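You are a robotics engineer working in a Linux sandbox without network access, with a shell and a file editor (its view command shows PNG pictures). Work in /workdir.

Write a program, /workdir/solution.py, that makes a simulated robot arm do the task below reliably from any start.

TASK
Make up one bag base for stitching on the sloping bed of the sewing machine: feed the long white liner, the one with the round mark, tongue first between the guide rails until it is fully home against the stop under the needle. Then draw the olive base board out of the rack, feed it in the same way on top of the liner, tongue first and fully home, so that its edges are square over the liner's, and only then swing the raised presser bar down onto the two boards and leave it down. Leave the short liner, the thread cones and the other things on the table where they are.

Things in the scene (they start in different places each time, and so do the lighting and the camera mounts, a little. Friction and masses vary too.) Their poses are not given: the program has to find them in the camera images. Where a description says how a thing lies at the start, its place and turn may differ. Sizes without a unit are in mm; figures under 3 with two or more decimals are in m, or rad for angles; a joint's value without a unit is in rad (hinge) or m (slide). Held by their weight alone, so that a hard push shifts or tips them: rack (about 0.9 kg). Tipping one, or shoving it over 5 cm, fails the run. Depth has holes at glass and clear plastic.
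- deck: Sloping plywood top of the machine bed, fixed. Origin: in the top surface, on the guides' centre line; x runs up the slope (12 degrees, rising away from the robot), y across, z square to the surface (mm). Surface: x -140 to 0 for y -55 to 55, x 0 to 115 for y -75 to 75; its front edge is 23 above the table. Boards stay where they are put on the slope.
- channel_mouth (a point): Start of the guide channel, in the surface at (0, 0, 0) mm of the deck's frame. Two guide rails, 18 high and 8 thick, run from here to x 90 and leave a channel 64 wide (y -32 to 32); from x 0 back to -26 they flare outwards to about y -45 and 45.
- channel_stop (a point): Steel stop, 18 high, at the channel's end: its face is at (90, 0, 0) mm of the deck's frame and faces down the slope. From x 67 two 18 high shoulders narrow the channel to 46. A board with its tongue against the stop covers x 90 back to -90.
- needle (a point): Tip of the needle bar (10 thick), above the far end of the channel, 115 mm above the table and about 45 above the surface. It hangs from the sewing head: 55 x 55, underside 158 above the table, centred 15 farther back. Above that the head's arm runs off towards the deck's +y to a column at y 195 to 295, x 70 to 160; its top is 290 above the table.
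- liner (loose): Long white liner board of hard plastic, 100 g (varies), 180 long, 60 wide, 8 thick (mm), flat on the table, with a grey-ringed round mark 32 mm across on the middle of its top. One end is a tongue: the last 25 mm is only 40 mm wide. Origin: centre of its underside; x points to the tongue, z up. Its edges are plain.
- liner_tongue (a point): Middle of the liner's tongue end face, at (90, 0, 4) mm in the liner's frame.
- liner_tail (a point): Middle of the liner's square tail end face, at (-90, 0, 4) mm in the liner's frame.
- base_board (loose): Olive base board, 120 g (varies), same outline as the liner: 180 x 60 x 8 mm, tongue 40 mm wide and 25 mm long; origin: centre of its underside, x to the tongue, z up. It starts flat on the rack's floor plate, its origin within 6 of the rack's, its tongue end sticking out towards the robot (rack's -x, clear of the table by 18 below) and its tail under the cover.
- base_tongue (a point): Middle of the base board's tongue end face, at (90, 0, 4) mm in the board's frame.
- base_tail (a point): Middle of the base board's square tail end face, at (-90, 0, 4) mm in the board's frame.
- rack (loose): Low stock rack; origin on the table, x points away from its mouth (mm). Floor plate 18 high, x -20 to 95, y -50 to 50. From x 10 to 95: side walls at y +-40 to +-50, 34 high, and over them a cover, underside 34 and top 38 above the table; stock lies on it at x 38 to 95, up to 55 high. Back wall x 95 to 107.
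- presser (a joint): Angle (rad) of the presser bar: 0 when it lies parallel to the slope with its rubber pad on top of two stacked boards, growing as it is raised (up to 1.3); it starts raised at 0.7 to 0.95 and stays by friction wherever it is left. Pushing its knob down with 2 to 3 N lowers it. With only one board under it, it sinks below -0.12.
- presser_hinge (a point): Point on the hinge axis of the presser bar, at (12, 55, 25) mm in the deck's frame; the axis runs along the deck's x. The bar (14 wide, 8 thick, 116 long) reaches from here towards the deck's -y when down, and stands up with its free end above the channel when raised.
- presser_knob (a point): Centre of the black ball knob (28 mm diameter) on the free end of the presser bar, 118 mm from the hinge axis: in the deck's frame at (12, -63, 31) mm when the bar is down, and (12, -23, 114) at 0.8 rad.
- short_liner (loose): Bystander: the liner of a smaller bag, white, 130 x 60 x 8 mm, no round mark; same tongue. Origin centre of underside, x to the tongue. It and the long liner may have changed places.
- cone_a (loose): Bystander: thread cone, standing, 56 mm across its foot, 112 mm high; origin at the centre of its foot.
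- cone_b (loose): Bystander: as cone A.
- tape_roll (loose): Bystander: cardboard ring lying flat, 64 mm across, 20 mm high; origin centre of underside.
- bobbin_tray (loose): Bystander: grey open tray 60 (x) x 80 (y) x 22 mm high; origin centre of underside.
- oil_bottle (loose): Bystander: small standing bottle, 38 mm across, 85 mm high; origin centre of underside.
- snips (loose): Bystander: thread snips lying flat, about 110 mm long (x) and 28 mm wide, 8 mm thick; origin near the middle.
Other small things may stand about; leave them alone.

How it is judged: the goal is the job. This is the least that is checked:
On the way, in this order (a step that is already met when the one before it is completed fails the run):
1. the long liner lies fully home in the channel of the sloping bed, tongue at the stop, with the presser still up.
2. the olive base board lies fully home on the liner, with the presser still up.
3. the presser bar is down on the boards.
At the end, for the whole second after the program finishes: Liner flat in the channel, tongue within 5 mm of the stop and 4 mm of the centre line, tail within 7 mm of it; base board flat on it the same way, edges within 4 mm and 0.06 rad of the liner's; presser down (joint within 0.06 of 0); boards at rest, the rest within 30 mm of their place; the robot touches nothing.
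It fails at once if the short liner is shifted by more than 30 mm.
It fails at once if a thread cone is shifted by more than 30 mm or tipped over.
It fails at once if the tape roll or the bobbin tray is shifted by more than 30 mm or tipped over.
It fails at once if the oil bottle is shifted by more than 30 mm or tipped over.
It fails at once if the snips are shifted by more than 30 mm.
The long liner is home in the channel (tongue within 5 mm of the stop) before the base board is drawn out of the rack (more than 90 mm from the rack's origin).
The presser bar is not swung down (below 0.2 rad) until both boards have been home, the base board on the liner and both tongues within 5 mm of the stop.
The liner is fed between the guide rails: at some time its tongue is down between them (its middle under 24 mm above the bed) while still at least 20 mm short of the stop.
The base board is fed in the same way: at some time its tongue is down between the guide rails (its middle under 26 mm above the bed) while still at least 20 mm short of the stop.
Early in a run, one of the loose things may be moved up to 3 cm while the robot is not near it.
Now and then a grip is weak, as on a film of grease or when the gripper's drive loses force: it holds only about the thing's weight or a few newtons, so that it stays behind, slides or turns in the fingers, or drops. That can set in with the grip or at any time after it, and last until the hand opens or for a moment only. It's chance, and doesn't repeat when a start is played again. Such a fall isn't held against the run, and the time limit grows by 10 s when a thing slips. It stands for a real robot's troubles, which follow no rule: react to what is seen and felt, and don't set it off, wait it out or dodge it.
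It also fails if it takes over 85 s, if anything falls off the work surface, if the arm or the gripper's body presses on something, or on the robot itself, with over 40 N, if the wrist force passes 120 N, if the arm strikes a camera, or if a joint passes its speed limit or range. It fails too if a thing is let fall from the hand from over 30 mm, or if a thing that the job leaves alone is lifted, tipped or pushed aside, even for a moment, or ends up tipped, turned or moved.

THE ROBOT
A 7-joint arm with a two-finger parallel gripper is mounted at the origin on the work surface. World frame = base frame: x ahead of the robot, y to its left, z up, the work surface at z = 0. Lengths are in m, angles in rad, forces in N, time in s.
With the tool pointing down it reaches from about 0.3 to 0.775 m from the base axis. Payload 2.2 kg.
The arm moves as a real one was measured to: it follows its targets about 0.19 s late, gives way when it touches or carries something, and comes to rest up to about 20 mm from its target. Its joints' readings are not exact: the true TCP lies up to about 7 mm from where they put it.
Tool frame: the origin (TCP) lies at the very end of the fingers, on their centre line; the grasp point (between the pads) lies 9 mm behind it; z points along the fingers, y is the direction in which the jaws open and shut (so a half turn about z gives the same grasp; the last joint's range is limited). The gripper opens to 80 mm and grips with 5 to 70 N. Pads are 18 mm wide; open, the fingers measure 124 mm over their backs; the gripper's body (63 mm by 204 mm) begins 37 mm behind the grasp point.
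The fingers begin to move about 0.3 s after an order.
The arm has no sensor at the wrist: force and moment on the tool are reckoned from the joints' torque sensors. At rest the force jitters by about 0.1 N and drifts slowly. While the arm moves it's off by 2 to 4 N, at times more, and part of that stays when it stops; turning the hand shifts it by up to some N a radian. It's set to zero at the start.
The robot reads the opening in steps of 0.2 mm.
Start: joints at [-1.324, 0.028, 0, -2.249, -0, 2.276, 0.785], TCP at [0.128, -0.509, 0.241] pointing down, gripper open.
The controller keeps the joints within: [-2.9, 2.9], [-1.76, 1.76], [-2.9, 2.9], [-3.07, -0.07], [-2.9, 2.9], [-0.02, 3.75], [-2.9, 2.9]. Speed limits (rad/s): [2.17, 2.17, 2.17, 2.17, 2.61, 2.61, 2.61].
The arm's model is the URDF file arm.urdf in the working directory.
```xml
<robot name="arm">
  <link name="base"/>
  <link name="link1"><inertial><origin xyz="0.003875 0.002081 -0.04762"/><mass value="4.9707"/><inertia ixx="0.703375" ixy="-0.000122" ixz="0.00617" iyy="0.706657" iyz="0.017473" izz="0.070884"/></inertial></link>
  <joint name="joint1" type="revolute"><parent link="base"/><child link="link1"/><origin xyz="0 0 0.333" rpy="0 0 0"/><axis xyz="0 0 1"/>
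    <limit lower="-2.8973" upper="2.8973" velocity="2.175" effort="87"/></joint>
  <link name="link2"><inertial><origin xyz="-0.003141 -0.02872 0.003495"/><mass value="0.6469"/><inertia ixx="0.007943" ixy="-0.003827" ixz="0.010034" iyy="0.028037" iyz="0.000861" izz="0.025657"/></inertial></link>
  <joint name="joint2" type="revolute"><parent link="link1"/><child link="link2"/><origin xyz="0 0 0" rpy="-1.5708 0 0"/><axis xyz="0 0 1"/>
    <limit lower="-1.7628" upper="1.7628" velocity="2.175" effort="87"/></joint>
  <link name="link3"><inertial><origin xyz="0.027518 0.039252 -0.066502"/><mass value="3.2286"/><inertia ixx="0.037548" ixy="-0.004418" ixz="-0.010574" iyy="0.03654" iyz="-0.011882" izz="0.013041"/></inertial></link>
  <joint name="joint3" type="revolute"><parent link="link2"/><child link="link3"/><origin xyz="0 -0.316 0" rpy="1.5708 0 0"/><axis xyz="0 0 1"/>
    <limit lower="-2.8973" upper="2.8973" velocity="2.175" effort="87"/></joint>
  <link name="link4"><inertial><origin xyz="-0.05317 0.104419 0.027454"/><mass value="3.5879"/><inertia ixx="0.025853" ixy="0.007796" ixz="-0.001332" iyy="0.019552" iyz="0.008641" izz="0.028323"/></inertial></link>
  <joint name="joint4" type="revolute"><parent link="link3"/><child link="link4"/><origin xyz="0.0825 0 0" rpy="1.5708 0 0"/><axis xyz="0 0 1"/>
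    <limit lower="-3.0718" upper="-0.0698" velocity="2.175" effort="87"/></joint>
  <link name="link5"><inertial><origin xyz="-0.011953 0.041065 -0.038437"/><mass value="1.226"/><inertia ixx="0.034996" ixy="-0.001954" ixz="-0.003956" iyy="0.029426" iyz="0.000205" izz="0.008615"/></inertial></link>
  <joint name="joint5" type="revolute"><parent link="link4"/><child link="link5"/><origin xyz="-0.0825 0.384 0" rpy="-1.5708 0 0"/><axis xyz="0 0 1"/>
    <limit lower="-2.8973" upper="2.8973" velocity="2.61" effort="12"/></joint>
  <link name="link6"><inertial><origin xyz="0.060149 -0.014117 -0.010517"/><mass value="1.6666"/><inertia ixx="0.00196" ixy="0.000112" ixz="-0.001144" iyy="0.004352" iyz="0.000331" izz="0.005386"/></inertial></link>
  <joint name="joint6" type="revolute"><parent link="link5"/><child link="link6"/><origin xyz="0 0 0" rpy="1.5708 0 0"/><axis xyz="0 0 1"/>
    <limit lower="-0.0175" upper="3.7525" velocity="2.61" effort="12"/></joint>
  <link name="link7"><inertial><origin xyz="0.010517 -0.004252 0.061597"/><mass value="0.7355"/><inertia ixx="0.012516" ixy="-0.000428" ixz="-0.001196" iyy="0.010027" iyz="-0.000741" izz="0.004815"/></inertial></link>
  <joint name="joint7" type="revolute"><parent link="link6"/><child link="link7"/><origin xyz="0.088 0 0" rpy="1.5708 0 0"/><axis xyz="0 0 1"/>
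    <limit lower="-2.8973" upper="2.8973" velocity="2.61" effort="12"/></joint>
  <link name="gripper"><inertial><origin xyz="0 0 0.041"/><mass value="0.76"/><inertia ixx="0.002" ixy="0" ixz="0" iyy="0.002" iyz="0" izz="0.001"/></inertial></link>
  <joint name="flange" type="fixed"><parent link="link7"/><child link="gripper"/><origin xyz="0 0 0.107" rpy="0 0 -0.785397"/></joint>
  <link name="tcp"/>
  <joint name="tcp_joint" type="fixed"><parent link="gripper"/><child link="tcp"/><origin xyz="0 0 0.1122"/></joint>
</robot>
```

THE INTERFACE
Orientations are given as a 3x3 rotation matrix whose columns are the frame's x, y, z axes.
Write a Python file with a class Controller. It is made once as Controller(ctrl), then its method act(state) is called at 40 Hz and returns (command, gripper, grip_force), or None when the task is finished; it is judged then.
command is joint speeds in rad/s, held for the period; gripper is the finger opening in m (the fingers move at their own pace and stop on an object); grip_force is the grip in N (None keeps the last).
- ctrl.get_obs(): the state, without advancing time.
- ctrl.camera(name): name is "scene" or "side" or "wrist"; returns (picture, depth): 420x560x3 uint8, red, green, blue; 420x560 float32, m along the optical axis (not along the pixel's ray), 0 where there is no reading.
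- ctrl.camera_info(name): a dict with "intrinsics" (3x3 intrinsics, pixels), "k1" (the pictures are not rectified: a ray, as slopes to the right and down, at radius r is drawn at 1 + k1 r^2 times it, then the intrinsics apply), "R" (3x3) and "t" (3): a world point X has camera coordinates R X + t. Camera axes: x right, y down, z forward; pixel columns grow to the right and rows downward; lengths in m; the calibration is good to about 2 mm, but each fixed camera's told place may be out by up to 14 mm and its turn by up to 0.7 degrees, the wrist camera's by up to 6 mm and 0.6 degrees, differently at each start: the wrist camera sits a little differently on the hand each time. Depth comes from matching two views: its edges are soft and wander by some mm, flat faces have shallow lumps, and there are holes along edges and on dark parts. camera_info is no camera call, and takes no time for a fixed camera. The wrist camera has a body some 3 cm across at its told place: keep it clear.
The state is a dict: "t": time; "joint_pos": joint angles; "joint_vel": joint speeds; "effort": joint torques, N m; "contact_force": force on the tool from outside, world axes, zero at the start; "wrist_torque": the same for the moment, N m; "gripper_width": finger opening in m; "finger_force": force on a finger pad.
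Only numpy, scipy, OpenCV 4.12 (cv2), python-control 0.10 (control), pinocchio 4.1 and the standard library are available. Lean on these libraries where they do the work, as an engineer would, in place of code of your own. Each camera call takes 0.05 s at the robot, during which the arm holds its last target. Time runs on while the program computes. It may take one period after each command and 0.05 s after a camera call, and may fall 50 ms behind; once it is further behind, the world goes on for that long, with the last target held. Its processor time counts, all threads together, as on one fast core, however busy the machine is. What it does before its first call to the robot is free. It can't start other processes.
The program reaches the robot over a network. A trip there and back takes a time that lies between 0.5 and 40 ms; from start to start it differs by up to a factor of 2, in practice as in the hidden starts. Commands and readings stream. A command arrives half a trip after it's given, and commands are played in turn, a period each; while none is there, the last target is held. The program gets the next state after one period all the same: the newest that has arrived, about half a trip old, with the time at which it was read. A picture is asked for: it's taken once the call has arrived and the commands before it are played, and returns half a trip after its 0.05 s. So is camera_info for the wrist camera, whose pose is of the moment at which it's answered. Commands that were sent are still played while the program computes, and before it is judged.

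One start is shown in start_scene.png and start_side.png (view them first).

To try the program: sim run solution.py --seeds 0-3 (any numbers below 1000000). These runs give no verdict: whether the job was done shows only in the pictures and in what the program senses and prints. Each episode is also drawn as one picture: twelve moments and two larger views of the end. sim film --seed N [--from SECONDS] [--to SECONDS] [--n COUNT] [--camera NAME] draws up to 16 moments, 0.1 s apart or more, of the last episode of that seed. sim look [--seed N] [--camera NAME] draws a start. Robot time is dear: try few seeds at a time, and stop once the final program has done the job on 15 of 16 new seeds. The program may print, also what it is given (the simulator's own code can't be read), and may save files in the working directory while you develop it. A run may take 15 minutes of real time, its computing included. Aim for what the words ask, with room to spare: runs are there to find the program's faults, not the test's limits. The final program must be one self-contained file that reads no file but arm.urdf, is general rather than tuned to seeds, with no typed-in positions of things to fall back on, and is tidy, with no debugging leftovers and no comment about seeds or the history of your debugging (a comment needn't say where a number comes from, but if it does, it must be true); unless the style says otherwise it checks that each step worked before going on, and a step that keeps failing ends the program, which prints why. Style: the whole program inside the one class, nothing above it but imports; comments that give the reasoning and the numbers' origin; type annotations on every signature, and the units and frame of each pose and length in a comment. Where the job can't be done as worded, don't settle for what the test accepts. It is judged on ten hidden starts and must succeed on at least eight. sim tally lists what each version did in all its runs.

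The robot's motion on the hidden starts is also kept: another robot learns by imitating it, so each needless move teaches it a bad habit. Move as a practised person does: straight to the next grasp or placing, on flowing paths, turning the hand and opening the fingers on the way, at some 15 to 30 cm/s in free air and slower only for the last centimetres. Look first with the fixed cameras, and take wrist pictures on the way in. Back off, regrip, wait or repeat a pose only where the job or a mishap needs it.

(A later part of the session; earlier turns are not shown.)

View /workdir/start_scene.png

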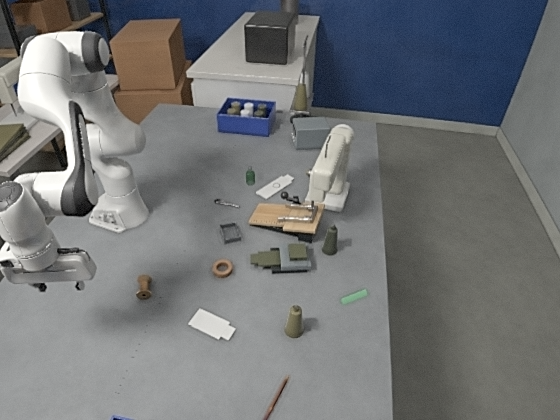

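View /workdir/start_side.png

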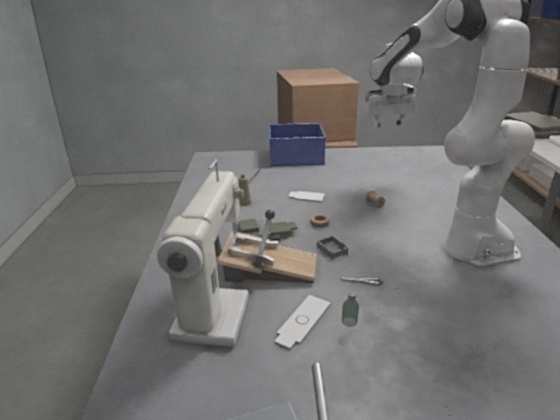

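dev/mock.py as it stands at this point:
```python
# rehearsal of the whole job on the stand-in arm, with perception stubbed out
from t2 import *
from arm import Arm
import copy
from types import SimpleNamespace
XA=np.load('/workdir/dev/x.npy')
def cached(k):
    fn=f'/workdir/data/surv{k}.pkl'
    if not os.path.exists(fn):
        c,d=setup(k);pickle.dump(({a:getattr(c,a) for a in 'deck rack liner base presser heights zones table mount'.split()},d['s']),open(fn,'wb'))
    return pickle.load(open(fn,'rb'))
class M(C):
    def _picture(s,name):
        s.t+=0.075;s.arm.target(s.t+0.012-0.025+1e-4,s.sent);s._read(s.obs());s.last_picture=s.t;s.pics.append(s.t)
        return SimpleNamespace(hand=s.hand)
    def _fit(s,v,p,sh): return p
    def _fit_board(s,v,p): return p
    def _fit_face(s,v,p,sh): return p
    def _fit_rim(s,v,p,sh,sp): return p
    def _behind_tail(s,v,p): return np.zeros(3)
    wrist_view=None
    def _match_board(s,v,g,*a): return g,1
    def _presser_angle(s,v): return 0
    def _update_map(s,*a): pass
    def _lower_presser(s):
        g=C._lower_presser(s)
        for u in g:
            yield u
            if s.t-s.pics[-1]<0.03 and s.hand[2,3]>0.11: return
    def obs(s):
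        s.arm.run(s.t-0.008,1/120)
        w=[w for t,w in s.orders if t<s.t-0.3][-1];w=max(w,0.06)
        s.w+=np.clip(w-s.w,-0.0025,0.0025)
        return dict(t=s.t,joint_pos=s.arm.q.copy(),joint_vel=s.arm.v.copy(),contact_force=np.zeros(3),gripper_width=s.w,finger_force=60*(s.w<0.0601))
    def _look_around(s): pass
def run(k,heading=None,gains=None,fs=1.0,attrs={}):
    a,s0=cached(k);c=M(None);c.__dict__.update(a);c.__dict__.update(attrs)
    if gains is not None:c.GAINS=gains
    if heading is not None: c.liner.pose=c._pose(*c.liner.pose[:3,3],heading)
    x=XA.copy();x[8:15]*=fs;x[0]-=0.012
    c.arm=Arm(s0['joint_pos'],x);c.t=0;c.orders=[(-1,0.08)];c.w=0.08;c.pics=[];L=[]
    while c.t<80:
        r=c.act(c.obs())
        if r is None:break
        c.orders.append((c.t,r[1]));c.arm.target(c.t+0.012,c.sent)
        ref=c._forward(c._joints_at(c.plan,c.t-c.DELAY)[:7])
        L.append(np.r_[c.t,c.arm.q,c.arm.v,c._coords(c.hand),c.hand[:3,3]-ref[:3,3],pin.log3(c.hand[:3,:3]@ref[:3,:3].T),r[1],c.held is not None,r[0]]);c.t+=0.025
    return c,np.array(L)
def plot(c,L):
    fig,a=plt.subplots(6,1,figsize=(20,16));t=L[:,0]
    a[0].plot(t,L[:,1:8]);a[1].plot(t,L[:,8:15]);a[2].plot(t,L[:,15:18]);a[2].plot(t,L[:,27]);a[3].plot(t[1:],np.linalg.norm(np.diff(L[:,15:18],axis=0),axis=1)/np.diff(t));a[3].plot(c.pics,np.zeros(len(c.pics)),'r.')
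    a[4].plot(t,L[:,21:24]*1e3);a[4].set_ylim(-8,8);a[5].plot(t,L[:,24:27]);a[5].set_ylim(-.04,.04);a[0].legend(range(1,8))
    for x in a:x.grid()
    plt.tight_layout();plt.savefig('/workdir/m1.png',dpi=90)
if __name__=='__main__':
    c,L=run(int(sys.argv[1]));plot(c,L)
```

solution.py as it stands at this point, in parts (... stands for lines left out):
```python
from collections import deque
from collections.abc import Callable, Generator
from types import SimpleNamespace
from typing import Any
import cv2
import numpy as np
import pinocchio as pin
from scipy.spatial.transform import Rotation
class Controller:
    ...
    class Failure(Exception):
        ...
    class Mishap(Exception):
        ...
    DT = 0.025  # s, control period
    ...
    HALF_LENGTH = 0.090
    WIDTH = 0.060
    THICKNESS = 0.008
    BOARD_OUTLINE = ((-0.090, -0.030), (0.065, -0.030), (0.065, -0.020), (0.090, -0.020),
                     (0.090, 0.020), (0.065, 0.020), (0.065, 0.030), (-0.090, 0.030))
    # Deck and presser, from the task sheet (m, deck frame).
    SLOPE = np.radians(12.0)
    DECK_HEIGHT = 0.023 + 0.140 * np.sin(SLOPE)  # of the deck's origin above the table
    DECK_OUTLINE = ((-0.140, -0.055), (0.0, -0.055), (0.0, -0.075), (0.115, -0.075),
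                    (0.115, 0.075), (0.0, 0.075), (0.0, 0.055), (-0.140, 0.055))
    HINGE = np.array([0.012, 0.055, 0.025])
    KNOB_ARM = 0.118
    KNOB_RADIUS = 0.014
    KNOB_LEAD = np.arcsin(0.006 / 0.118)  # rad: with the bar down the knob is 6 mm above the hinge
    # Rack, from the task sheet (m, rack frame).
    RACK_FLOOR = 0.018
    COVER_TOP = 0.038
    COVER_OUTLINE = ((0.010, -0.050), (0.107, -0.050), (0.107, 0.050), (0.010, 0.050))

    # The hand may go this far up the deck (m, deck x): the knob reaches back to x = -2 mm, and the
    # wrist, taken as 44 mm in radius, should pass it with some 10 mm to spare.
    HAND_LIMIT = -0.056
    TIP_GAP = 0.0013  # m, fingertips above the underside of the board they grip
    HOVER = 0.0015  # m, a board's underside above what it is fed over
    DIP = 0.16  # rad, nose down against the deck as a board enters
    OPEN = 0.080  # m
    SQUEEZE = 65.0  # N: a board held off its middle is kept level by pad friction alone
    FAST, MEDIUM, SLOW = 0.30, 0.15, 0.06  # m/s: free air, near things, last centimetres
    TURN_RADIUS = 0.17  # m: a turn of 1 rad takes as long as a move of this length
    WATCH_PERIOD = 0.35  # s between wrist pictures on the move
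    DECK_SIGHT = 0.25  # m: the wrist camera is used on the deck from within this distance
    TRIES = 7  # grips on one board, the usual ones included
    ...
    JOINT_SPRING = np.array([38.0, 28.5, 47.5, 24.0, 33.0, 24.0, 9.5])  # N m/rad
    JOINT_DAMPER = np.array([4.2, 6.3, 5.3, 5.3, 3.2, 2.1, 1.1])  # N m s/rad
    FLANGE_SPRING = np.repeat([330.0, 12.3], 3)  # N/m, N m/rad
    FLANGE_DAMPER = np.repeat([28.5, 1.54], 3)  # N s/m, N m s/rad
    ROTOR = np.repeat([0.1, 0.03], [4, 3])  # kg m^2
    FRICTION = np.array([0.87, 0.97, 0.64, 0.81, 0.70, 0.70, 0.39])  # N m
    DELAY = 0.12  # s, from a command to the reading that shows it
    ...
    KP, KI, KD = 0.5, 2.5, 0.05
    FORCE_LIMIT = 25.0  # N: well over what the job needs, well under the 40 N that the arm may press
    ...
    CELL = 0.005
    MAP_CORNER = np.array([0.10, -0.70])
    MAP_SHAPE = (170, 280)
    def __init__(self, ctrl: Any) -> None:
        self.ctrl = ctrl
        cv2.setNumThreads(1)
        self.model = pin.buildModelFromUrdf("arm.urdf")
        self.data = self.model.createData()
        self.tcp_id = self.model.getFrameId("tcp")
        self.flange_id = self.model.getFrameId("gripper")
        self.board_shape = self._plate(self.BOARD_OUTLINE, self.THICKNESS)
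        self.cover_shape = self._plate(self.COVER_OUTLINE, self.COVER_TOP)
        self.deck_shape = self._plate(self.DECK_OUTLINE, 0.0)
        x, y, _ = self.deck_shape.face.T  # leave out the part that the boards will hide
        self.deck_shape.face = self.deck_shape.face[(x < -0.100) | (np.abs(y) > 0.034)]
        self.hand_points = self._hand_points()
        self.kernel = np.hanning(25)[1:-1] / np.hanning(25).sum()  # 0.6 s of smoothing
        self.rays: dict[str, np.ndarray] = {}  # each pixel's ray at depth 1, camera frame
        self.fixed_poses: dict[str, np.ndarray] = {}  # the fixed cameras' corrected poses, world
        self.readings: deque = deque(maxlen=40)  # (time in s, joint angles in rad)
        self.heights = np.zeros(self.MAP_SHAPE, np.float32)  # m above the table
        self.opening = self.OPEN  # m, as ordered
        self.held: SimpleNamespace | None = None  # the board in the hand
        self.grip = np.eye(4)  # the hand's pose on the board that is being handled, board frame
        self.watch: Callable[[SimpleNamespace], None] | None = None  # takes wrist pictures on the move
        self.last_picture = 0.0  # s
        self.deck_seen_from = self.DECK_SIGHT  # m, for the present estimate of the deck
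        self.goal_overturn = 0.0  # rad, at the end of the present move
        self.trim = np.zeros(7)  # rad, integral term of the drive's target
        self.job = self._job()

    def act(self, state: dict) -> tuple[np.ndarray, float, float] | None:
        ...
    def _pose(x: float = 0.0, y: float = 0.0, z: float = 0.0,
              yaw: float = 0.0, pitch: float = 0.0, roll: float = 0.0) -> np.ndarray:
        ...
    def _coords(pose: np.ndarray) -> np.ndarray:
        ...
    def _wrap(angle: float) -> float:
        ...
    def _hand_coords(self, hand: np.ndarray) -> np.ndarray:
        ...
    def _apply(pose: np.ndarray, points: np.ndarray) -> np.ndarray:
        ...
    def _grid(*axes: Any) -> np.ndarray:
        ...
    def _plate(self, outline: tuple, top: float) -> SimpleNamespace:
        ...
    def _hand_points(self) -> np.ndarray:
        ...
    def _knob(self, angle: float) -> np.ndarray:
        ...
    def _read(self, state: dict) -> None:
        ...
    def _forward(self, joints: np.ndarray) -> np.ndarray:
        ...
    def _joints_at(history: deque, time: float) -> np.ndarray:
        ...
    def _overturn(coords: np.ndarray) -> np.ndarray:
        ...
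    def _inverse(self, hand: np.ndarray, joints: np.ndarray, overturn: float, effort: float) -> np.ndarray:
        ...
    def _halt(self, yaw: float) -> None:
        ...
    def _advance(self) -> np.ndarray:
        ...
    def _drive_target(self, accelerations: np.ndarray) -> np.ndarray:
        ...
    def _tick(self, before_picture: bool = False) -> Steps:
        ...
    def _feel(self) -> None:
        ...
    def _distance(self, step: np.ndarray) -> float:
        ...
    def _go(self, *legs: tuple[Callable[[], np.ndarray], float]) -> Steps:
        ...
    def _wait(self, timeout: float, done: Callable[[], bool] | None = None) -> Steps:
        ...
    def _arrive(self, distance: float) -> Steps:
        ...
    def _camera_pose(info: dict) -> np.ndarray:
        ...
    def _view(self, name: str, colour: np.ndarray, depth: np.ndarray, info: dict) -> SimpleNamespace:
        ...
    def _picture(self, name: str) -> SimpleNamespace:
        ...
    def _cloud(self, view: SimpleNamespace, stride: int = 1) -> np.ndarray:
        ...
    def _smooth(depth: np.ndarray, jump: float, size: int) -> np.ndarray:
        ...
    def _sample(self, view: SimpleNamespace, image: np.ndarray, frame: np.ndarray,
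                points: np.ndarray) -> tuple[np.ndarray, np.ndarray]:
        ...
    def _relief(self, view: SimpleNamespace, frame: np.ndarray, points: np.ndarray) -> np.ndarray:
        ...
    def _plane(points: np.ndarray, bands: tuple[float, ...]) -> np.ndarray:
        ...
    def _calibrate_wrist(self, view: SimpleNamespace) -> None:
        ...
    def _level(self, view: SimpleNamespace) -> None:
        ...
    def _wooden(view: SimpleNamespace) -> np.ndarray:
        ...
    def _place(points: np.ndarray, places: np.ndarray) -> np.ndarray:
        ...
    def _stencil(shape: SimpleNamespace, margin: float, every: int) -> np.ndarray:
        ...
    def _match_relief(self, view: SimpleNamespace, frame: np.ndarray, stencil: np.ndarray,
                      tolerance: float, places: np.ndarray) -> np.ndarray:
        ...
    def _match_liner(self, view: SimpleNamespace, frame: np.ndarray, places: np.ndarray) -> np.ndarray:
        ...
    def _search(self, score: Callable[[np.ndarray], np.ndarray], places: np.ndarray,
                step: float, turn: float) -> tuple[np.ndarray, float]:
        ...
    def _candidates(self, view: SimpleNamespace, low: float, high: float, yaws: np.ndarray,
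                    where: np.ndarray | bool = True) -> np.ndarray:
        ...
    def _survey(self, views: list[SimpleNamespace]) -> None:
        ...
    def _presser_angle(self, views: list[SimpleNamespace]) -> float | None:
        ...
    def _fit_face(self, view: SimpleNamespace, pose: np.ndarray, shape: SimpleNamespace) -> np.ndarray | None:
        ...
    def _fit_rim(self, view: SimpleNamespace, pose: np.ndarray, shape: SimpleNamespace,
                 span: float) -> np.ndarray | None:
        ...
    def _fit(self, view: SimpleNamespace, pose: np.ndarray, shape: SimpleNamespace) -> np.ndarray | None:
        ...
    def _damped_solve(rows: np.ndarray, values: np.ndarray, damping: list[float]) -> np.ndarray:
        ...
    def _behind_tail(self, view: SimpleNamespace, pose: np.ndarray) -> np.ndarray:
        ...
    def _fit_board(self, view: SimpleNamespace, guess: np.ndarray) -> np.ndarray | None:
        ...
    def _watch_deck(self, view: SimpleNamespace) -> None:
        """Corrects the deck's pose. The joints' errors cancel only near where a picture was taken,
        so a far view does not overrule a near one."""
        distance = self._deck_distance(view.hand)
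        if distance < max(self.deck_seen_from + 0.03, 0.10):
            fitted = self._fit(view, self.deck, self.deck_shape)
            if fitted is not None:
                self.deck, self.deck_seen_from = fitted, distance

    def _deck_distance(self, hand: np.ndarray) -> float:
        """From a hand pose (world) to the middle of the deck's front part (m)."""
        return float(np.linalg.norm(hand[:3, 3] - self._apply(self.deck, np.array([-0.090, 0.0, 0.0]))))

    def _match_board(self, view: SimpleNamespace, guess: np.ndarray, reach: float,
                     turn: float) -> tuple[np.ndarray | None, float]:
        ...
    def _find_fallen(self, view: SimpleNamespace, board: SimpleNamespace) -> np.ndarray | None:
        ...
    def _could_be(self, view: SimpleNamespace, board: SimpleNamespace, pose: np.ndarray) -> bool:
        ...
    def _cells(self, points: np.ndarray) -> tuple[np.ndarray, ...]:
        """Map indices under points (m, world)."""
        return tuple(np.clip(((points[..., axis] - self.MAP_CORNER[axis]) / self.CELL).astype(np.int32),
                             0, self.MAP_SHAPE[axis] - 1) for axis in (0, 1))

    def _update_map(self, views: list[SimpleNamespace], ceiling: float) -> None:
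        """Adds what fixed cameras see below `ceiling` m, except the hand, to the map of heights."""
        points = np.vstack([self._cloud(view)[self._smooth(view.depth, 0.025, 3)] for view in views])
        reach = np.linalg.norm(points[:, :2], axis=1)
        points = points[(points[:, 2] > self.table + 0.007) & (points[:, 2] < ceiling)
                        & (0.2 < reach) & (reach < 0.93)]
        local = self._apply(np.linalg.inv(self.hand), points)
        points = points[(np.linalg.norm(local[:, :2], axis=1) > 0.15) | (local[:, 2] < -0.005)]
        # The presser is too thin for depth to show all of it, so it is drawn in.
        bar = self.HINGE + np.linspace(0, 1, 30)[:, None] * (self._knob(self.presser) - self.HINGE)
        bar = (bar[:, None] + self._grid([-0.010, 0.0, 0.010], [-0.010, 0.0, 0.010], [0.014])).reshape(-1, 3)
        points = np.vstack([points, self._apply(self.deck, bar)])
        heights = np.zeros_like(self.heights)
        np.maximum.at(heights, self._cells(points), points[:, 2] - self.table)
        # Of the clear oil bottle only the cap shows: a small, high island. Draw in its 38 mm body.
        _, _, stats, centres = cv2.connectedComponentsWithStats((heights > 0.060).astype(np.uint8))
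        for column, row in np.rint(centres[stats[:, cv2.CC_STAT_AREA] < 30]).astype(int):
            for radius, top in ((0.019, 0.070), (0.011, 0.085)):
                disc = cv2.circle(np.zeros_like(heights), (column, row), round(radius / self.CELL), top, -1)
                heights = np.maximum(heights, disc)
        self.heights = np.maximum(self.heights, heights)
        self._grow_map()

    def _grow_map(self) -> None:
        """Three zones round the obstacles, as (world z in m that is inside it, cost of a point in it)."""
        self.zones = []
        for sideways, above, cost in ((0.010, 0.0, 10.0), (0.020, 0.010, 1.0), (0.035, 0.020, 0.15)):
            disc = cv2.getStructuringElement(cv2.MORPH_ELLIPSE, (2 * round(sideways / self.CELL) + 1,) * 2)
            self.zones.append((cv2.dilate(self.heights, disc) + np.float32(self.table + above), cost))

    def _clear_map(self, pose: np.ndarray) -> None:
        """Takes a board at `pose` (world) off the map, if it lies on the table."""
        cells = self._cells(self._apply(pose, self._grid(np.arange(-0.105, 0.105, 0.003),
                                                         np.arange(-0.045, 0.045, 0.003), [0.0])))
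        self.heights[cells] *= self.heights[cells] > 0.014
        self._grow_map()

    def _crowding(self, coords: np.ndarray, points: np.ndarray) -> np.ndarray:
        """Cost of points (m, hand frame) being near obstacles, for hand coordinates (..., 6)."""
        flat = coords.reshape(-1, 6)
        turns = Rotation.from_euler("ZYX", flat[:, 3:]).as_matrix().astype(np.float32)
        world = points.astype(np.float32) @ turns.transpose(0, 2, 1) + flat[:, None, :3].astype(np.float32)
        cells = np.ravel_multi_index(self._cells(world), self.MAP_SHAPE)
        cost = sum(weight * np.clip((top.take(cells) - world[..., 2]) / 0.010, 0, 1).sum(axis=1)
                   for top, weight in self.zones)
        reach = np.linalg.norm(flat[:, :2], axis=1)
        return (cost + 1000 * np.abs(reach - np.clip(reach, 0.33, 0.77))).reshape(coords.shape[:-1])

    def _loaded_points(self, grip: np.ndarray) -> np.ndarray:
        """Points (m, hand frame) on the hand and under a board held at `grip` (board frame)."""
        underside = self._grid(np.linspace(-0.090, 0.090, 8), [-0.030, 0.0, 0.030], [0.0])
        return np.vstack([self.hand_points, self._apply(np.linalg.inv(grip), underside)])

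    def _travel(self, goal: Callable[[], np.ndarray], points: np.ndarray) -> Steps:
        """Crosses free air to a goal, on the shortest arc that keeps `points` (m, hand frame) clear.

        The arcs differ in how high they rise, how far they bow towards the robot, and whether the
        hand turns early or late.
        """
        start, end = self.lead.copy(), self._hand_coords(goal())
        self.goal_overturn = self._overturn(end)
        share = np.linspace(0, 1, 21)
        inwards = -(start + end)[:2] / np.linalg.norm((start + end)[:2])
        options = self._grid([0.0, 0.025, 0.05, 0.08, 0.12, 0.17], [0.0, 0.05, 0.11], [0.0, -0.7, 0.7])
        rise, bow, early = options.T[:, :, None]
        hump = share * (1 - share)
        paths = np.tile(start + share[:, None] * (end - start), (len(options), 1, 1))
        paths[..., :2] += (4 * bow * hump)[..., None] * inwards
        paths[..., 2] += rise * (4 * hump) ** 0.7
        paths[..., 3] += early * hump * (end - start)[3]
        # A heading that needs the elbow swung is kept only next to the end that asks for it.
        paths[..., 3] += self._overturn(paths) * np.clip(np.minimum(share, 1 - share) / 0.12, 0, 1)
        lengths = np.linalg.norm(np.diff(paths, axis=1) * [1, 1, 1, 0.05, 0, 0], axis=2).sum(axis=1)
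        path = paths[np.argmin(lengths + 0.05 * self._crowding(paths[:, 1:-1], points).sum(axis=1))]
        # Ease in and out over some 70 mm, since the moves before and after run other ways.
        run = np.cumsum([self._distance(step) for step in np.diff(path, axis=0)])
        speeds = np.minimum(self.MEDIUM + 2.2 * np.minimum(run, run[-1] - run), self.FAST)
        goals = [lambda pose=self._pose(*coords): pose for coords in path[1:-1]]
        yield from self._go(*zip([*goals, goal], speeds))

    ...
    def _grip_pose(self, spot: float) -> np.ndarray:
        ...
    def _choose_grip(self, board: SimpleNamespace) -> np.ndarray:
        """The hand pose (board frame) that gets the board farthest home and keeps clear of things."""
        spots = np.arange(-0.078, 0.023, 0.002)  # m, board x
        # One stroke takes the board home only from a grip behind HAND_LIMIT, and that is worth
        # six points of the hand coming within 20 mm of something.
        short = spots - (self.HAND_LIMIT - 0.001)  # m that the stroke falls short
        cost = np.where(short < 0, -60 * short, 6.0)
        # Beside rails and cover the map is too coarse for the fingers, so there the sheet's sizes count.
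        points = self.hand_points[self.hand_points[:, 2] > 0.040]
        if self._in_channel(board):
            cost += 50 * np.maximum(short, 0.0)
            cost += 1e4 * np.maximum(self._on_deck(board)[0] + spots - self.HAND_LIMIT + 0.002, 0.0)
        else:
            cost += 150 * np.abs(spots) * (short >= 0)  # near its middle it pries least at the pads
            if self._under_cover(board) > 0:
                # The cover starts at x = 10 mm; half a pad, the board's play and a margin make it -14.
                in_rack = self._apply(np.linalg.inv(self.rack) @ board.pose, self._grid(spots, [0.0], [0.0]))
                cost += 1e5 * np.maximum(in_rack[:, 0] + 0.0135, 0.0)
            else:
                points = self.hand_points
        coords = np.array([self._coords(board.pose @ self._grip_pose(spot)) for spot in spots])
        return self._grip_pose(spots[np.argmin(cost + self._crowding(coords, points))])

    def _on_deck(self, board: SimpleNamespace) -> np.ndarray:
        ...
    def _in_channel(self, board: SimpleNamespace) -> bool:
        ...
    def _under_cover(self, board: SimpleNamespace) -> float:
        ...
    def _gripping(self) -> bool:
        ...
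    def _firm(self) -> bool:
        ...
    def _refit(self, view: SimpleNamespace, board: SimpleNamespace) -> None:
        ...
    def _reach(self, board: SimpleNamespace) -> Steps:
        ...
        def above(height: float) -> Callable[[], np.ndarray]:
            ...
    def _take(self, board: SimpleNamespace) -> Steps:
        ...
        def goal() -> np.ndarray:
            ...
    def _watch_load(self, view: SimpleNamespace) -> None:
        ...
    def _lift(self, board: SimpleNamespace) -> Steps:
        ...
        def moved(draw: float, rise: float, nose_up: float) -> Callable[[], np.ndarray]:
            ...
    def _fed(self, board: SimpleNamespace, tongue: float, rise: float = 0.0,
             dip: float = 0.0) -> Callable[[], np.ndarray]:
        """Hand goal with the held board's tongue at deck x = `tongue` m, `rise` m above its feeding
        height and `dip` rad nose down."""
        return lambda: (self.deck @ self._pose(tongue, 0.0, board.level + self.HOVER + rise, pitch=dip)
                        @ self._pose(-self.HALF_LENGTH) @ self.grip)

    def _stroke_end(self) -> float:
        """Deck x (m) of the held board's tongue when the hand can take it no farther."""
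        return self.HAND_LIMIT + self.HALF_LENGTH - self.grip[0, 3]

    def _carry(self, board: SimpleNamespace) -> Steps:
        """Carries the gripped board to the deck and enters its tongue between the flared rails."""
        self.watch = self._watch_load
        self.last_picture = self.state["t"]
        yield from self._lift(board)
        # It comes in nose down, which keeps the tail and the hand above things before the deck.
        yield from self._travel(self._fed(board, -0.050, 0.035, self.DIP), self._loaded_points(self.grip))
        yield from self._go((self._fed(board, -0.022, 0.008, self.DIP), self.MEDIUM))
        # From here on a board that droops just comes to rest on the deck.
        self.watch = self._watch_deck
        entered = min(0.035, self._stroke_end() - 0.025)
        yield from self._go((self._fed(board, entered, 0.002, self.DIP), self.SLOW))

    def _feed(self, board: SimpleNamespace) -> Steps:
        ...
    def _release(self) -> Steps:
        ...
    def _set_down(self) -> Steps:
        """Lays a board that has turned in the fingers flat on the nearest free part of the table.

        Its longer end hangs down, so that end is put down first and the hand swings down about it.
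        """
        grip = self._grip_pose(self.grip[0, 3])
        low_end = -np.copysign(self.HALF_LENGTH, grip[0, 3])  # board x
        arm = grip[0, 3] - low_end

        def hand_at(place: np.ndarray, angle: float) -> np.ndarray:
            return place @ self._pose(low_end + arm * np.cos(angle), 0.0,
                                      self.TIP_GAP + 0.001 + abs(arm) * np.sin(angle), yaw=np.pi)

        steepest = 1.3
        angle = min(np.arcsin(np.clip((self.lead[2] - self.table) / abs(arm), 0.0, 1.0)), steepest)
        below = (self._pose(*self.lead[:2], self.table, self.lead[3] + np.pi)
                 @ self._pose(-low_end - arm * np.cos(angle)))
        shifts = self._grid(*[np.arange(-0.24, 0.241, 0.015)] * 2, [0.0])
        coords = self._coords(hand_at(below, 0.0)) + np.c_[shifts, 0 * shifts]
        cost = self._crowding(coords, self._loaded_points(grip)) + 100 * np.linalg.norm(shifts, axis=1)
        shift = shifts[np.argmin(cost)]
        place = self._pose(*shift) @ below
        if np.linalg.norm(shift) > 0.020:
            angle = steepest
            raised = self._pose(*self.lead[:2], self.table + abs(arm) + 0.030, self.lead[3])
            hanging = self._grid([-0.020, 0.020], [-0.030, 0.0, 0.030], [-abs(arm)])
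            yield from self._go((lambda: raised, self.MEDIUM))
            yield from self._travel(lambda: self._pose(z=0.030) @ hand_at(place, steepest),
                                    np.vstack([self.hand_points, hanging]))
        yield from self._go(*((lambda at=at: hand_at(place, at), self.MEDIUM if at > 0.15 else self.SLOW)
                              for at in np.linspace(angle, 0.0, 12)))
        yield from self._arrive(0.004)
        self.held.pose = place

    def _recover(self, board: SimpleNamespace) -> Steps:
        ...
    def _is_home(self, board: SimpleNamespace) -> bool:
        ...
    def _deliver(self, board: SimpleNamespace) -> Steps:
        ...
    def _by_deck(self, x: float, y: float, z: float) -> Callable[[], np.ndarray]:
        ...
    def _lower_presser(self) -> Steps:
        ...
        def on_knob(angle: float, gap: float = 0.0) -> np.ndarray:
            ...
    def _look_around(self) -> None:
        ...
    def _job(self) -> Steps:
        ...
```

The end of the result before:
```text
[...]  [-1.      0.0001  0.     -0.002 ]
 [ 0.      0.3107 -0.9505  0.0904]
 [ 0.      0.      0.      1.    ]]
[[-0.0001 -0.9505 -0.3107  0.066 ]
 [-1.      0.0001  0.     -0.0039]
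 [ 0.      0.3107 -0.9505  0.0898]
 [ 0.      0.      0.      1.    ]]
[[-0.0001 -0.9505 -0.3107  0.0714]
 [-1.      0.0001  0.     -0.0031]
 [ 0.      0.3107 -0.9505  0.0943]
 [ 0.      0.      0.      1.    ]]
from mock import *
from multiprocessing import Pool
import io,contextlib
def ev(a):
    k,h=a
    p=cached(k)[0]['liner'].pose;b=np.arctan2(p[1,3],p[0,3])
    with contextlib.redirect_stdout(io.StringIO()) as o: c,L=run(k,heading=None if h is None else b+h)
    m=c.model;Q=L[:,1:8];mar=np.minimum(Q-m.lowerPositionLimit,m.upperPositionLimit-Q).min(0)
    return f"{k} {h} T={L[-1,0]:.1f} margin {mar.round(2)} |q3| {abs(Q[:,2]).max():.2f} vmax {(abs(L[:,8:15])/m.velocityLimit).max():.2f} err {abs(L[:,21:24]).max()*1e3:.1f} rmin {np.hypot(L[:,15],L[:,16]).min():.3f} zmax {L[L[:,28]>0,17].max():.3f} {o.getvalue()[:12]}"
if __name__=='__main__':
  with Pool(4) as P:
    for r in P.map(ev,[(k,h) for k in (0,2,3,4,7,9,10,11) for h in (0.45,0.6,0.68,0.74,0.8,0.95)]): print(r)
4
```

```bash
cd /workdir && cp solution.py dev/sol_v6.py && python3 - <<'E'
s=open('solution.py').read()
def rep(a,b):
    global s
    assert s.count(a)==1,(s.count(a),a)
    s=s.replace(a,b)
rep('''    DIP = 0.16  # rad, nose down against the deck as a board enters
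''','')
rep('''    HINGE = np.array([0.012, 0.055, 0.025])
''','''    DECK_FRONT = np.array([-0.090, 0.0, 0.0])  # about the middle of the part where the hand works
    HINGE = np.array([0.012, 0.055, 0.025])
''')
rep('''        self.opening = self.OPEN  # m, as ordered
''','''        self.map_error = np.zeros(3)  # m, from a thing's place on the map to where the hand meets it
        self.opening = self.OPEN  # m, as ordered
''')
rep('''        """Corrects the deck's pose. The joints' errors cancel only near where a picture was taken,
        so a far view does not overrule a near one."""
        distance = self._deck_distance(view.hand)
        if distance < max(self.deck_seen_from + 0.03, 0.10):
            fitted = self._fit(view, self.deck, self.deck_shape)
            if fitted is not None:
                self.deck, self.deck_seen_from = fitted, distance
''','''        """Corrects the deck's pose, and with it the map, which the same fixed cameras drew.

        The joints' errors cancel only near where a picture was taken, so a far view does not
        overrule a near one.
        """
        distance = self._deck_distance(view.hand)
        if distance < max(self.deck_seen_from + 0.03, 0.10):
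            fitted = self._fit(view, self.deck, self.deck_shape)
            if fitted is not None:
                self.map_error += self._apply(fitted - self.deck, self.DECK_FRONT)
                self.deck, self.deck_seen_from = fitted, distance
''')
rep('''        """From a hand pose (world) to the middle of the deck's front part (m)."""
        return float(np.linalg.norm(hand[:3, 3] - self._apply(self.deck, np.array([-0.090, 0.0, 0.0]))))
''','''        """From a hand pose (world) to the deck's front part (m)."""
        return float(np.linalg.norm(hand[:3, 3] - self._apply(self.deck, self.DECK_FRONT)))
''')
rep('''        """Map indices under points (m, world)."""''','''        """Map indices under points (m, world as the fixed cameras tell it)."""''')
rep('''        points = np.vstack([points, self._apply(self.deck, bar)])
''','''        points = np.vstack([points, self._apply(self.deck, bar) - self.map_error])
''')
rep('''        self.heights = np.maximum(self.heights, heights)
        self._grow_map()

    def _grow_map(self) -> None:
        """Three zones round the obstacles, as (world z in m that is inside it, cost of a point in it)."""
        self.zones = []
        for sideways, above, cost in ((0.010, 0.0, 10.0), (0.020, 0.010, 1.0), (0.035, 0.020, 0.15)):
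            disc = cv2.getStructuringElement(cv2.MORPH_ELLIPSE, (2 * round(sideways / self.CELL) + 1,) * 2)
            self.zones.append((cv2.dilate(self.heights, disc) + np.float32(self.table + above), cost))

    def _clear_map(self, pose: np.ndarray) -> None:
        """Takes a board at `pose` (world) off the map, if it lies on the table."""
        cells = self._cells(self._apply(pose, self._grid(np.arange(-0.105, 0.105, 0.003),
                                                         np.arange(-0.045, 0.045, 0.003), [0.0])))
        self.heights[cells] *= self.heights[cells] > 0.014
        self._grow_map()

    def _crowding(self, coords: np.ndarray, points: np.ndarray) -> np.ndarray:
        """Cost of points (m, hand frame) being near obstacles, for hand coordinates (..., 6)."""
        flat = coords.reshape(-1, 6)
        turns = Rotation.from_euler("ZYX", flat[:, 3:]).as_matrix().astype(np.float32)
        world = points.astype(np.float32) @ turns.transpose(0, 2, 1) + flat[:, None, :3].astype(np.float32)
        cells = np.ravel_multi_index(self._cells(world), self.MAP_SHAPE)
        cost = sum(weight * np.clip((top.take(cells) - world[..., 2]) / 0.010, 0, 1).sum(axis=1)
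                   for top, weight in self.zones)
''','''        self.heights = np.maximum(self.heights, heights)
        self._grow_map()

    def _grow_map(self) -> None:
        """Draws zones round all obstacles, and a second set without the deck, for working on it."""
        self.zones = self._zones(self.heights)
        heights = self.heights.copy()
        heights[self._cells_under(self.deck, -0.152, 0.130, 0.072)] = 0.0
        self.zones_off_deck = self._zones(heights)

    def _zones(self, heights: np.ndarray) -> list[tuple[np.ndarray, float]]:
        """Three zones round obstacles, as (world z in m that is inside it, cost of a point in it)."""
        zones = []
        for sideways, above, cost in ((0.010, 0.0, 10.0), (0.020, 0.010, 1.0), (0.035, 0.020, 0.15)):
            disc = cv2.getStructuringElement(cv2.MORPH_ELLIPSE, (2 * round(sideways / self.CELL) + 1,) * 2)
            # Errors in height count only over things that are too tall to be under a board.
            tops = heights + np.float32(0.008) * (heights > 0.060)
            zones.append((cv2.dilate(tops, disc) + np.float32(self.table + above), cost))
        return zones

    def _cells_under(self, pose: np.ndarray, low: float, high: float, half: float) -> tuple[np.ndarray, ...]:
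        """Map indices under x from `low` to `high` and y within `half` (m) of a pose (world)."""
        points = self._grid(np.arange(low, high, 0.003), np.arange(-half, half, 0.003), [0.0])
        return self._cells(self._apply(pose, points) - self.map_error)

    def _clear_map(self, pose: np.ndarray) -> None:
        """Takes a board at `pose` (world) off the map, if it lies on the table."""
        cells = self._cells_under(pose, -0.105, 0.105, 0.045)
        self.heights[cells] *= self.heights[cells] > 0.014
        self._grow_map()

    def _crowding(self, coords: np.ndarray, points: np.ndarray, zones: list) -> np.ndarray:
        """Cost of points (m, hand frame) being in the zones, for hand coordinates (..., 6; world)."""
        flat = coords.reshape(-1, 6)
        turns = Rotation.from_euler("ZYX", flat[:, 3:]).as_matrix().astype(np.float32)
        origins = (flat[:, None, :3] - self.map_error).astype(np.float32)
        world = points.astype(np.float32) @ turns.transpose(0, 2, 1) + origins
        cells = np.ravel_multi_index(self._cells(world), self.MAP_SHAPE)
        cost = sum(weight * np.clip((top.take(cells) - world[..., 2]) / 0.010, 0, 1).sum(axis=1)
                   for top, weight in zones)
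''')
rep('''        path = paths[np.argmin(lengths + 0.05 * self._crowding(paths[:, 1:-1], points).sum(axis=1))]
''','''        crowding = self._crowding(paths[:, 1:-1], points, self.zones).sum(axis=1)
        path = paths[np.argmin(lengths + 0.05 * crowding)]
''')
rep('''        # Beside rails and cover the map is too coarse for the fingers, so there the sheet's sizes count.
        points = self.hand_points[self.hand_points[:, 2] > 0.040]
        if self._in_channel(board):
            cost += 50''','''        points, zones = self.hand_points, self.zones
        # Beside rails and cover the map is too coarse for the fingers, so there the sheet's sizes count.
        if self._in_channel(board):
            zones = self.zones_off_deck
            cost += 50''')
rep('''                cost += 1e5 * np.maximum(in_rack[:, 0] + 0.0135, 0.0)
            else:
                points = self.hand_points
''','''                cost += 1e5 * np.maximum(in_rack[:, 0] + 0.0135, 0.0)
                points = points[points[:, 2] > 0.040]
''')
rep('self._crowding(coords, points))])','self._crowding(coords, points, zones))])')
rep('''        cost = self._crowding(coords, self._loaded_points(grip)) + 100 * np.linalg.norm(shifts, axis=1)
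        shift = shifts[np.argmin(cost)]
''','''        crowding = self._crowding(coords, self._loaded_points(grip), self.zones)
        shift = shifts[np.argmin(crowding + 100 * np.linalg.norm(shifts, axis=1))]
''')
rep('''        height and `dip` rad nose down."""
        return lambda:''','''        height and `dip` rad nose down, or as much of that as leaves the wrist clear of the knob."""
        dip = np.clip((self._stroke_end() - tongue) / 0.115, 0.0, dip)  # the knob is 115 mm up
        return lambda:''')
rep('''    def _carry(self, board''','''    def _entry(self, board: SimpleNamespace) -> list[Callable[[], np.ndarray]]:
        """Hand goals that bring the held board's tongue before the flare, down into it, and in.

        The board comes in nose down, which keeps its tail and the hand above things before the deck.
        A tall thing there calls for a steeper dip, and for coming down nearer the channel's mouth.
        """
        end = min(self._stroke_end(), self.HALF_LENGTH)
        options = self._grid([0.16, 0.28, 0.40, 0.52, 0.64], [0.0, 0.015, 0.030])  # dip (rad), nearer (m)
        entries = [[self._fed(board, nearer - 0.050, 0.035, dip),
                    self._fed(board, 0.6 * nearer - 0.022, 0.008, dip),
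                    self._fed(board, min(0.035, end - 0.015), 0.002, dip)] for dip, nearer in options]
        corners = np.array([[self._hand_coords(goal()) for goal in (*entry, self._fed(board, end))]
                            for entry in entries])
        paths = np.linspace(corners[:, :-1], corners[:, 1:], 5, endpoint=False)
        crowding = self._crowding(paths, self._loaded_points(self.grip), self.zones_off_deck)
        return entries[np.argmin(crowding.sum(axis=(0, 2)) + options @ [8.0, 60.0])]

    def _carry(self, board''')
rep('''        yield from self._lift(board)
        # It comes in nose down, which keeps the tail and the hand above things before the deck.
        yield from self._travel(self._fed(board, -0.050, 0.035, self.DIP), self._loaded_points(self.grip))
        yield from self._go((self._fed(board, -0.022, 0.008, self.DIP), self.MEDIUM))
''','''        before, down, entered = self._entry(board)
        yield from self._lift(board)
        yield from self._travel(before, self._loaded_points(self.grip))
        yield from self._go((down, self.MEDIUM))
''')
rep('''        entered = min(0.035, self._stroke_end() - 0.025)
        yield from self._go((self._fed(board, entered, 0.002, self.DIP), self.SLOW))
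''','''        yield from self._go((entered, self.SLOW))
''')
open('solution.py','w').write(s)
E
cd dev; sed -i 's/heights zones table/heights zones zones_off_deck table/' mock.py; rm -f ../data/surv*
cat > lane.py <<'E'
# clearance between the hand/board and a bottle put at places before the deck (stand-in arm)
from mock import *
from multiprocessing import Pool
import io,contextlib
G=C._grid
def box(x0,x1,y0,y1,z0,z1,s=0.004):
    P=G(*[np.linspace(a,b,max(2,int((b-a)/s)+1)) for a,b in((x0,x1),(y0,y1),(z0,z1))])
    e=(np.isclose(P,[x0,y0,z0])|np.isclose(P,[x1,y1,z1])).any(1);return P[e]
BODY=np.vstack([box(-.0315,.0315,-.102,.102,.046,.06),box(.054,.084,-.015,.015,.075,.09)])
def fingers(w):
    f=np.vstack([box(-.009,.009,0,.012,0,.02),box(-.0105,.0105,0,.022,.02,.046)])+[0,w/2,0]
    return np.vstack([f,f*[1,-1,1]])
BOARD=box(-.09,.09,-.03,.03,0,.008)
def dist(P,b):
    r=np.hypot(*(P[:,:2]-b).T)
    return min(np.hypot(np.maximum(r-R,0),np.maximum(P[:,2]-h,0)).min() for R,h in((.019,.065),(.011,.085)))
class M2(M):
    def act(s,st):
        r=super().act(st)
        if s.hand[2,3]<0.25 and np.hypot(*(s.hand[:2,3]-s.b))<0.25:
            P=np.vstack([BODY,fingers(st['gripper_width'])])
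            key='base' if hasattr(s.liner,'sideways') else 'liner'
            s.cl.append((dist(s._apply(s.hand,P)-[0,0,s.table],s.b),key+' hand',round(s.t,1)))
            if s.held: s.cl.append((dist(s._apply(s.hand@np.linalg.inv(s.grip),BOARD)-[0,0,s.table],s.b),key+' board',round(s.t,1)))
        return r
    def _entry(s,b):
        e=super()._entry(b);x=s._coords(np.linalg.inv(s.deck)@e[0]()@np.linalg.inv(s.grip));s.en.append((round(x[4],2),round(x[0]+0.09*np.cos(x[4]),3)));return e
    def _take(s,b):
        s.en.append(round(s.grip[0,3],3));yield from super()._take(b)
import mock;mock.M=M2
def ev(a):
    k,p=a
    A=cached(k)[0];c=C(None);c.__dict__.update(A);D=c._pose(*c.deck[:2,3],0,c._coords(c.deck)[3])
    X,Y=np.meshgrid(*[c.MAP_CORNER[a]+(np.arange(c.MAP_SHAPE[a])+.5)*c.CELL for a in (0,1)],indexing='ij')
    m=(c.heights>0.08)&(X<0.42)&(X>0.3)&(Y>0.17)&(Y<0.35);b=np.array([X[m].mean(),Y[m].mean()]);h=c.heights.copy()
    if p is not None:
        h[np.hypot(X-b[0],Y-b[1])<0.04]=0;b=c._apply(D,np.array([*p,0]))[:2];r=np.hypot(X-b[0],Y-b[1]);h[r<0.021]=0.07;h[r<0.012]=0.085
    c.heights=h;c._grow_map();cl=[];en=[]
    with contextlib.redirect_stdout(io.StringIO()) as o: c,L=run(k,attrs=dict(heights=h,zones=c.zones,zones_off_deck=c.zones_off_deck,b=b,cl=cl,en=en))
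    res={}
    for d,key,t in cl: res[key]=min(res.get(key,(9,0)),(d,t))
    return f"{k} {p} T={L[-1,0]:.1f} "+' '.join(f'{a}:{v[0]*1e3:.0f}@{v[1]}' for a,v in sorted(res.items(),reverse=True))+f" {str(en).replace('np.float64','')} v{(abs(L[:,8:15])/c.model.velocityLimit).max():.2f} {o.getvalue()[:4]}"
if __name__=='__main__':
  for k in range(12): cached(k)
  jobs=[(k,None) for k in range(12)]+[(3,(x,y)) for x in(-0.175,-0.19,-0.21,-0.24) for y in(0,0.04,0.07,-0.05)]+[(3,p) for p in((-0.15,0.09),(-0.12,0.1),(-0.17,0.1))]
  with Pool(4) as P:
    for r in P.map(ev,jobs): print(r)
E
time OMP_NUM_THREADS=1 python3 lane.py
```

```text
0 None T=27.6 liner hand:42@6.5 liner board:41@6.9 base hand:109@21.5 base board:169@19.1 [(-0.058), ((0.16), (-0.05)), (0.014), ((0.16), (-0.05)), (-0.058)] v0.70 Done
1 None T=29.6 liner hand:31@7.7 liner board:60@7.8 base hand:22@21.8 base board:59@19.2 [(-0.074), ((0.28), (-0.05)), (0.014), ((0.16), (-0.05)), (-0.038), (-0.058)] v0.63 Done
2 None T=29.2 liner hand:43@8.7 liner board:28@6.5 base hand:55@23.6 base board:40@20.3 [(-0.058), ((0.16), (-0.05)), (0.022), ((0.16), (-0.05)), (-0.058)] v0.82 Done
3 None T=29.5 liner hand:40@10.4 liner board:46@8.2 base hand:14@23.5 base board:5@21.0 [(-0.058), ((0.64), (-0.05)), (0.014), ((0.52), (-0.05)), (-0.058)] v0.80 Done
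4 None T=27.1 liner hand:48@7.6 liner board:30@6.9 base hand:33@21.0 base board:25@18.2 [(-0.058), ((0.16), (-0.02)), (0.014), ((0.16), (-0.02)), (-0.058)] v0.53 Done
5 None T=28.7 liner hand:72@8.7 liner board:31@6.6 base hand:106@22.8 base board:97@19.3 [(-0.058), ((0.16), (-0.05)), (0.014), ((0.16), (-0.05)), (-0.058)] v0.83 Done
6 None T=27.8 liner hand:48@6.7 liner board:77@7.0 [(-0.058), ((0.16), (-0.05)), (0.014), ((0.16), (-0.05)), (-0.058)] v0.72 Done
7 None T=27.8 liner hand:50@7.3 liner board:60@7.4 base hand:29@22.1 base board:50@19.0 [(-0.074), ((0.4), (-0.05)), (0.014), ((0.16), (-0.05)), (-0.058)] v0.61 Done
8 None T=33.0 liner hand:30@10.4 liner board:62@8.8 base hand:19@27.5 base board:58@20.8 [(-0.058), ((0.4), (-0.05)), (0.014), ((0.16), (-0.05)), (-0.008), (-0.03), (-0.058)] v0.86 Done
9 None T=29.3 liner hand:47@9.0 liner board:45@6.5 base hand:78@23.4 base board:102@20.5 [(-0.058), ((0.16), (-0.05)), (0.014), ((0.16), (-0.05)), (-0.058)] v0.83 Done
10 None T=27.0 liner hand:37@7.5 liner board:71@7.4 base hand:36@21.1 base board:69@18.4 [(-0.058), ((0.28), (-0.05)), (0.014), ((0.16), (-0.05)), (-0.058)] v0.61 Done
11 None T=30.6 liner hand:37@10.1 liner board:30@7.8 base hand:10@25.0 base board:2@20.1 [(-0.06), ((0.52), (-0.05)), (0.014), ((0.61), (-0.05)), (-0.008), (-0.058)] v0.85 Done
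3 (-0.175, 0) T=32.7 liner hand:13@10.4 liner board:33@8.2 base hand:19@11.1 base board:0@20.7 [(-0.058), ((0.64), (-0.05)), (0.014), ((0.61), (-0.05)), (0.012), (0.01), (0.008), (0.006), (0.004), (0.002)] v0.80 Stop
3 (-0.175, 0.04) T=31.6 liner hand:20@10.4 liner board:34@8.2 base hand:19@25.8 base board:0@20.7 [(-0.058), ((0.64), (-0.05)), (0.014), ((0.61), (-0.05)), (-0.012), (-0.058)] v0.80 Done
3 (-0.175, 0.07) T=31.5 liner hand:42@8.2 liner board:48@8.2 base hand:24@23.3 base board:21@21.4 [(-0.058), ((0.64), (-0.05)), (0.014), ((0.52), (-0.05)), (-0.026), (-0.058)] v0.80 Done
3 (-0.175, -0.05) T=31.7 liner hand:29@10.4 liner board:35@7.6 base hand:22@23.4 base board:0@21.2 [(-0.058), ((0.64), (-0.05)), (0.014), ((0.61), (-0.05)), (-0.028), (-0.058)] v0.80 Done
3 (-0.19, 0) T=33.4 liner hand:19@10.4 liner board:40@8.2 base hand:10@27.5 base board:0@20.7 [(-0.058), ((0.64), (-0.05)), (0.014), ((0.61), (-0.05)), (0.004), (-0.006), (-0.058)] v0.80 Done
3 (-0.19, 0.04) T=31.6 liner hand:27@10.4 liner board:40@8.2 base hand:19@23.9 base board:0@20.8 [(-0.058), ((0.64), (-0.05)), (0.014), ((0.61), (-0.05)), (-0.026), (-0.058)] v0.80 Done
3 (-0.19, 0.07) T=31.6 liner hand:47@8.2 liner board:52@8.2 base hand:22@23.3 base board:21@21.0 [(-0.058), ((0.64), (-0.05)), (0.014), ((0.4), (-0.05)), (-0.042), (-0.058)] v0.80 Done
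3 (-0.19, -0.05) T=31.8 liner hand:35@10.3 liner board:41@7.5 base hand:22@23.5 base board:1@21.2 [(-0.058), ((0.64), (-0.05)), (0.014), ((0.52), (-0.05)), (-0.042), (-0.058)] v0.80 Done
3 (-0.21, 0) T=31.6 liner hand:36@10.3 liner board:28@8.2 base hand:11@25.8 base board:1@20.8 [(-0.058), ((0.52), (-0.05)), (0.014), ((0.61), (-0.05)), (-0.012), (-0.058)] v0.72 Done
3 (-0.21, 0.04) T=29.5 liner hand:32@8.1 liner board:29@8.2 base hand:16@24.1 base board:4@20.7 [(-0.058), ((0.52), (-0.05)), (0.014), ((0.52), (-0.05)), (-0.058)] v0.72 Done
3 (-0.21, 0.07) T=29.5 liner hand:40@8.0 liner board:43@8.1 base hand:24@23.4 base board:26@20.9 [(-0.058), ((0.52), (-0.05)), (0.014), ((0.4), (-0.05)), (-0.058)] v0.72 Done
3 (-0.21, -0.05) T=29.1 liner hand:33@8.1 liner board:31@8.2 base hand:23@23.1 base board:10@20.7 [(-0.058), ((0.52), (-0.05)), (0.014), ((0.35), (-0.02)), (-0.06)] v0.72 Done
3 (-0.24, 0) T=31.4 liner hand:51@7.6 liner board:41@8.0 base hand:19@23.1 base board:27@20.4 [(-0.058), ((0.52), (-0.05)), (0.014), ((0.4), (-0.035)), (-0.044), (-0.058)] v0.72 Done
3 (-0.24, 0.04) T=29.5 liner hand:49@7.8 liner board:42@8.0 base hand:19@23.4 base board:24@20.4 [(-0.058), ((0.52), (-0.05)), (0.014), ((0.4), (-0.05)), (-0.058)] v0.72 Done
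3 (-0.24, 0.07) T=28.1 liner hand:41@8.1 liner board:38@8.0 base hand:46@22.4 base board:31@19.4 [(-0.058), ((0.16), (-0.02)), (0.014), ((0.16), (-0.035)), (-0.058)] v0.56 Done
3 (-0.24, -0.05) T=29.5 liner hand:45@7.6 liner board:41@7.3 base hand:27@23.4 base board:28@20.4 [(-0.058), ((0.52), (-0.05)), (0.014), ((0.4), (-0.05)), (-0.058)] v0.72 Done
3 (-0.15, 0.09) T=34.9 liner hand:27@10.3 liner board:49@9.7 base hand:11@29.3 base board:41@23.4 [(-0.058), ((0.64), (-0.05)), (0.014), ((0.28), (-0.05)), (0.0), (-0.014), (-0.028), (-0.058)] v0.80 Done
3 (-0.12, 0.1) T=32.6 liner hand:0@10.3 liner board:51@9.9 base hand:7@23.0 base board:51@25.1 [(-0.058), ((0.52), (-0.05)), (0.014), ((0.4), (-0.05)), (0.01), (0.006), (0.002), (-0.002), (-0.006), (-0.01)] v0.72 Stop
3 (-0.17, 0.1) T=31.0 liner hand:45@10.3 liner board:63@8.2 base hand:22@25.3 base board:51@20.8 [(-0.058), ((0.52), (-0.05)), (0.014), ((0.16), (-0.05)), (-0.02), (-0.058)] v0.72 Done

real	1m3.971s
user	2m53.188s
sys	0m2.421s
```

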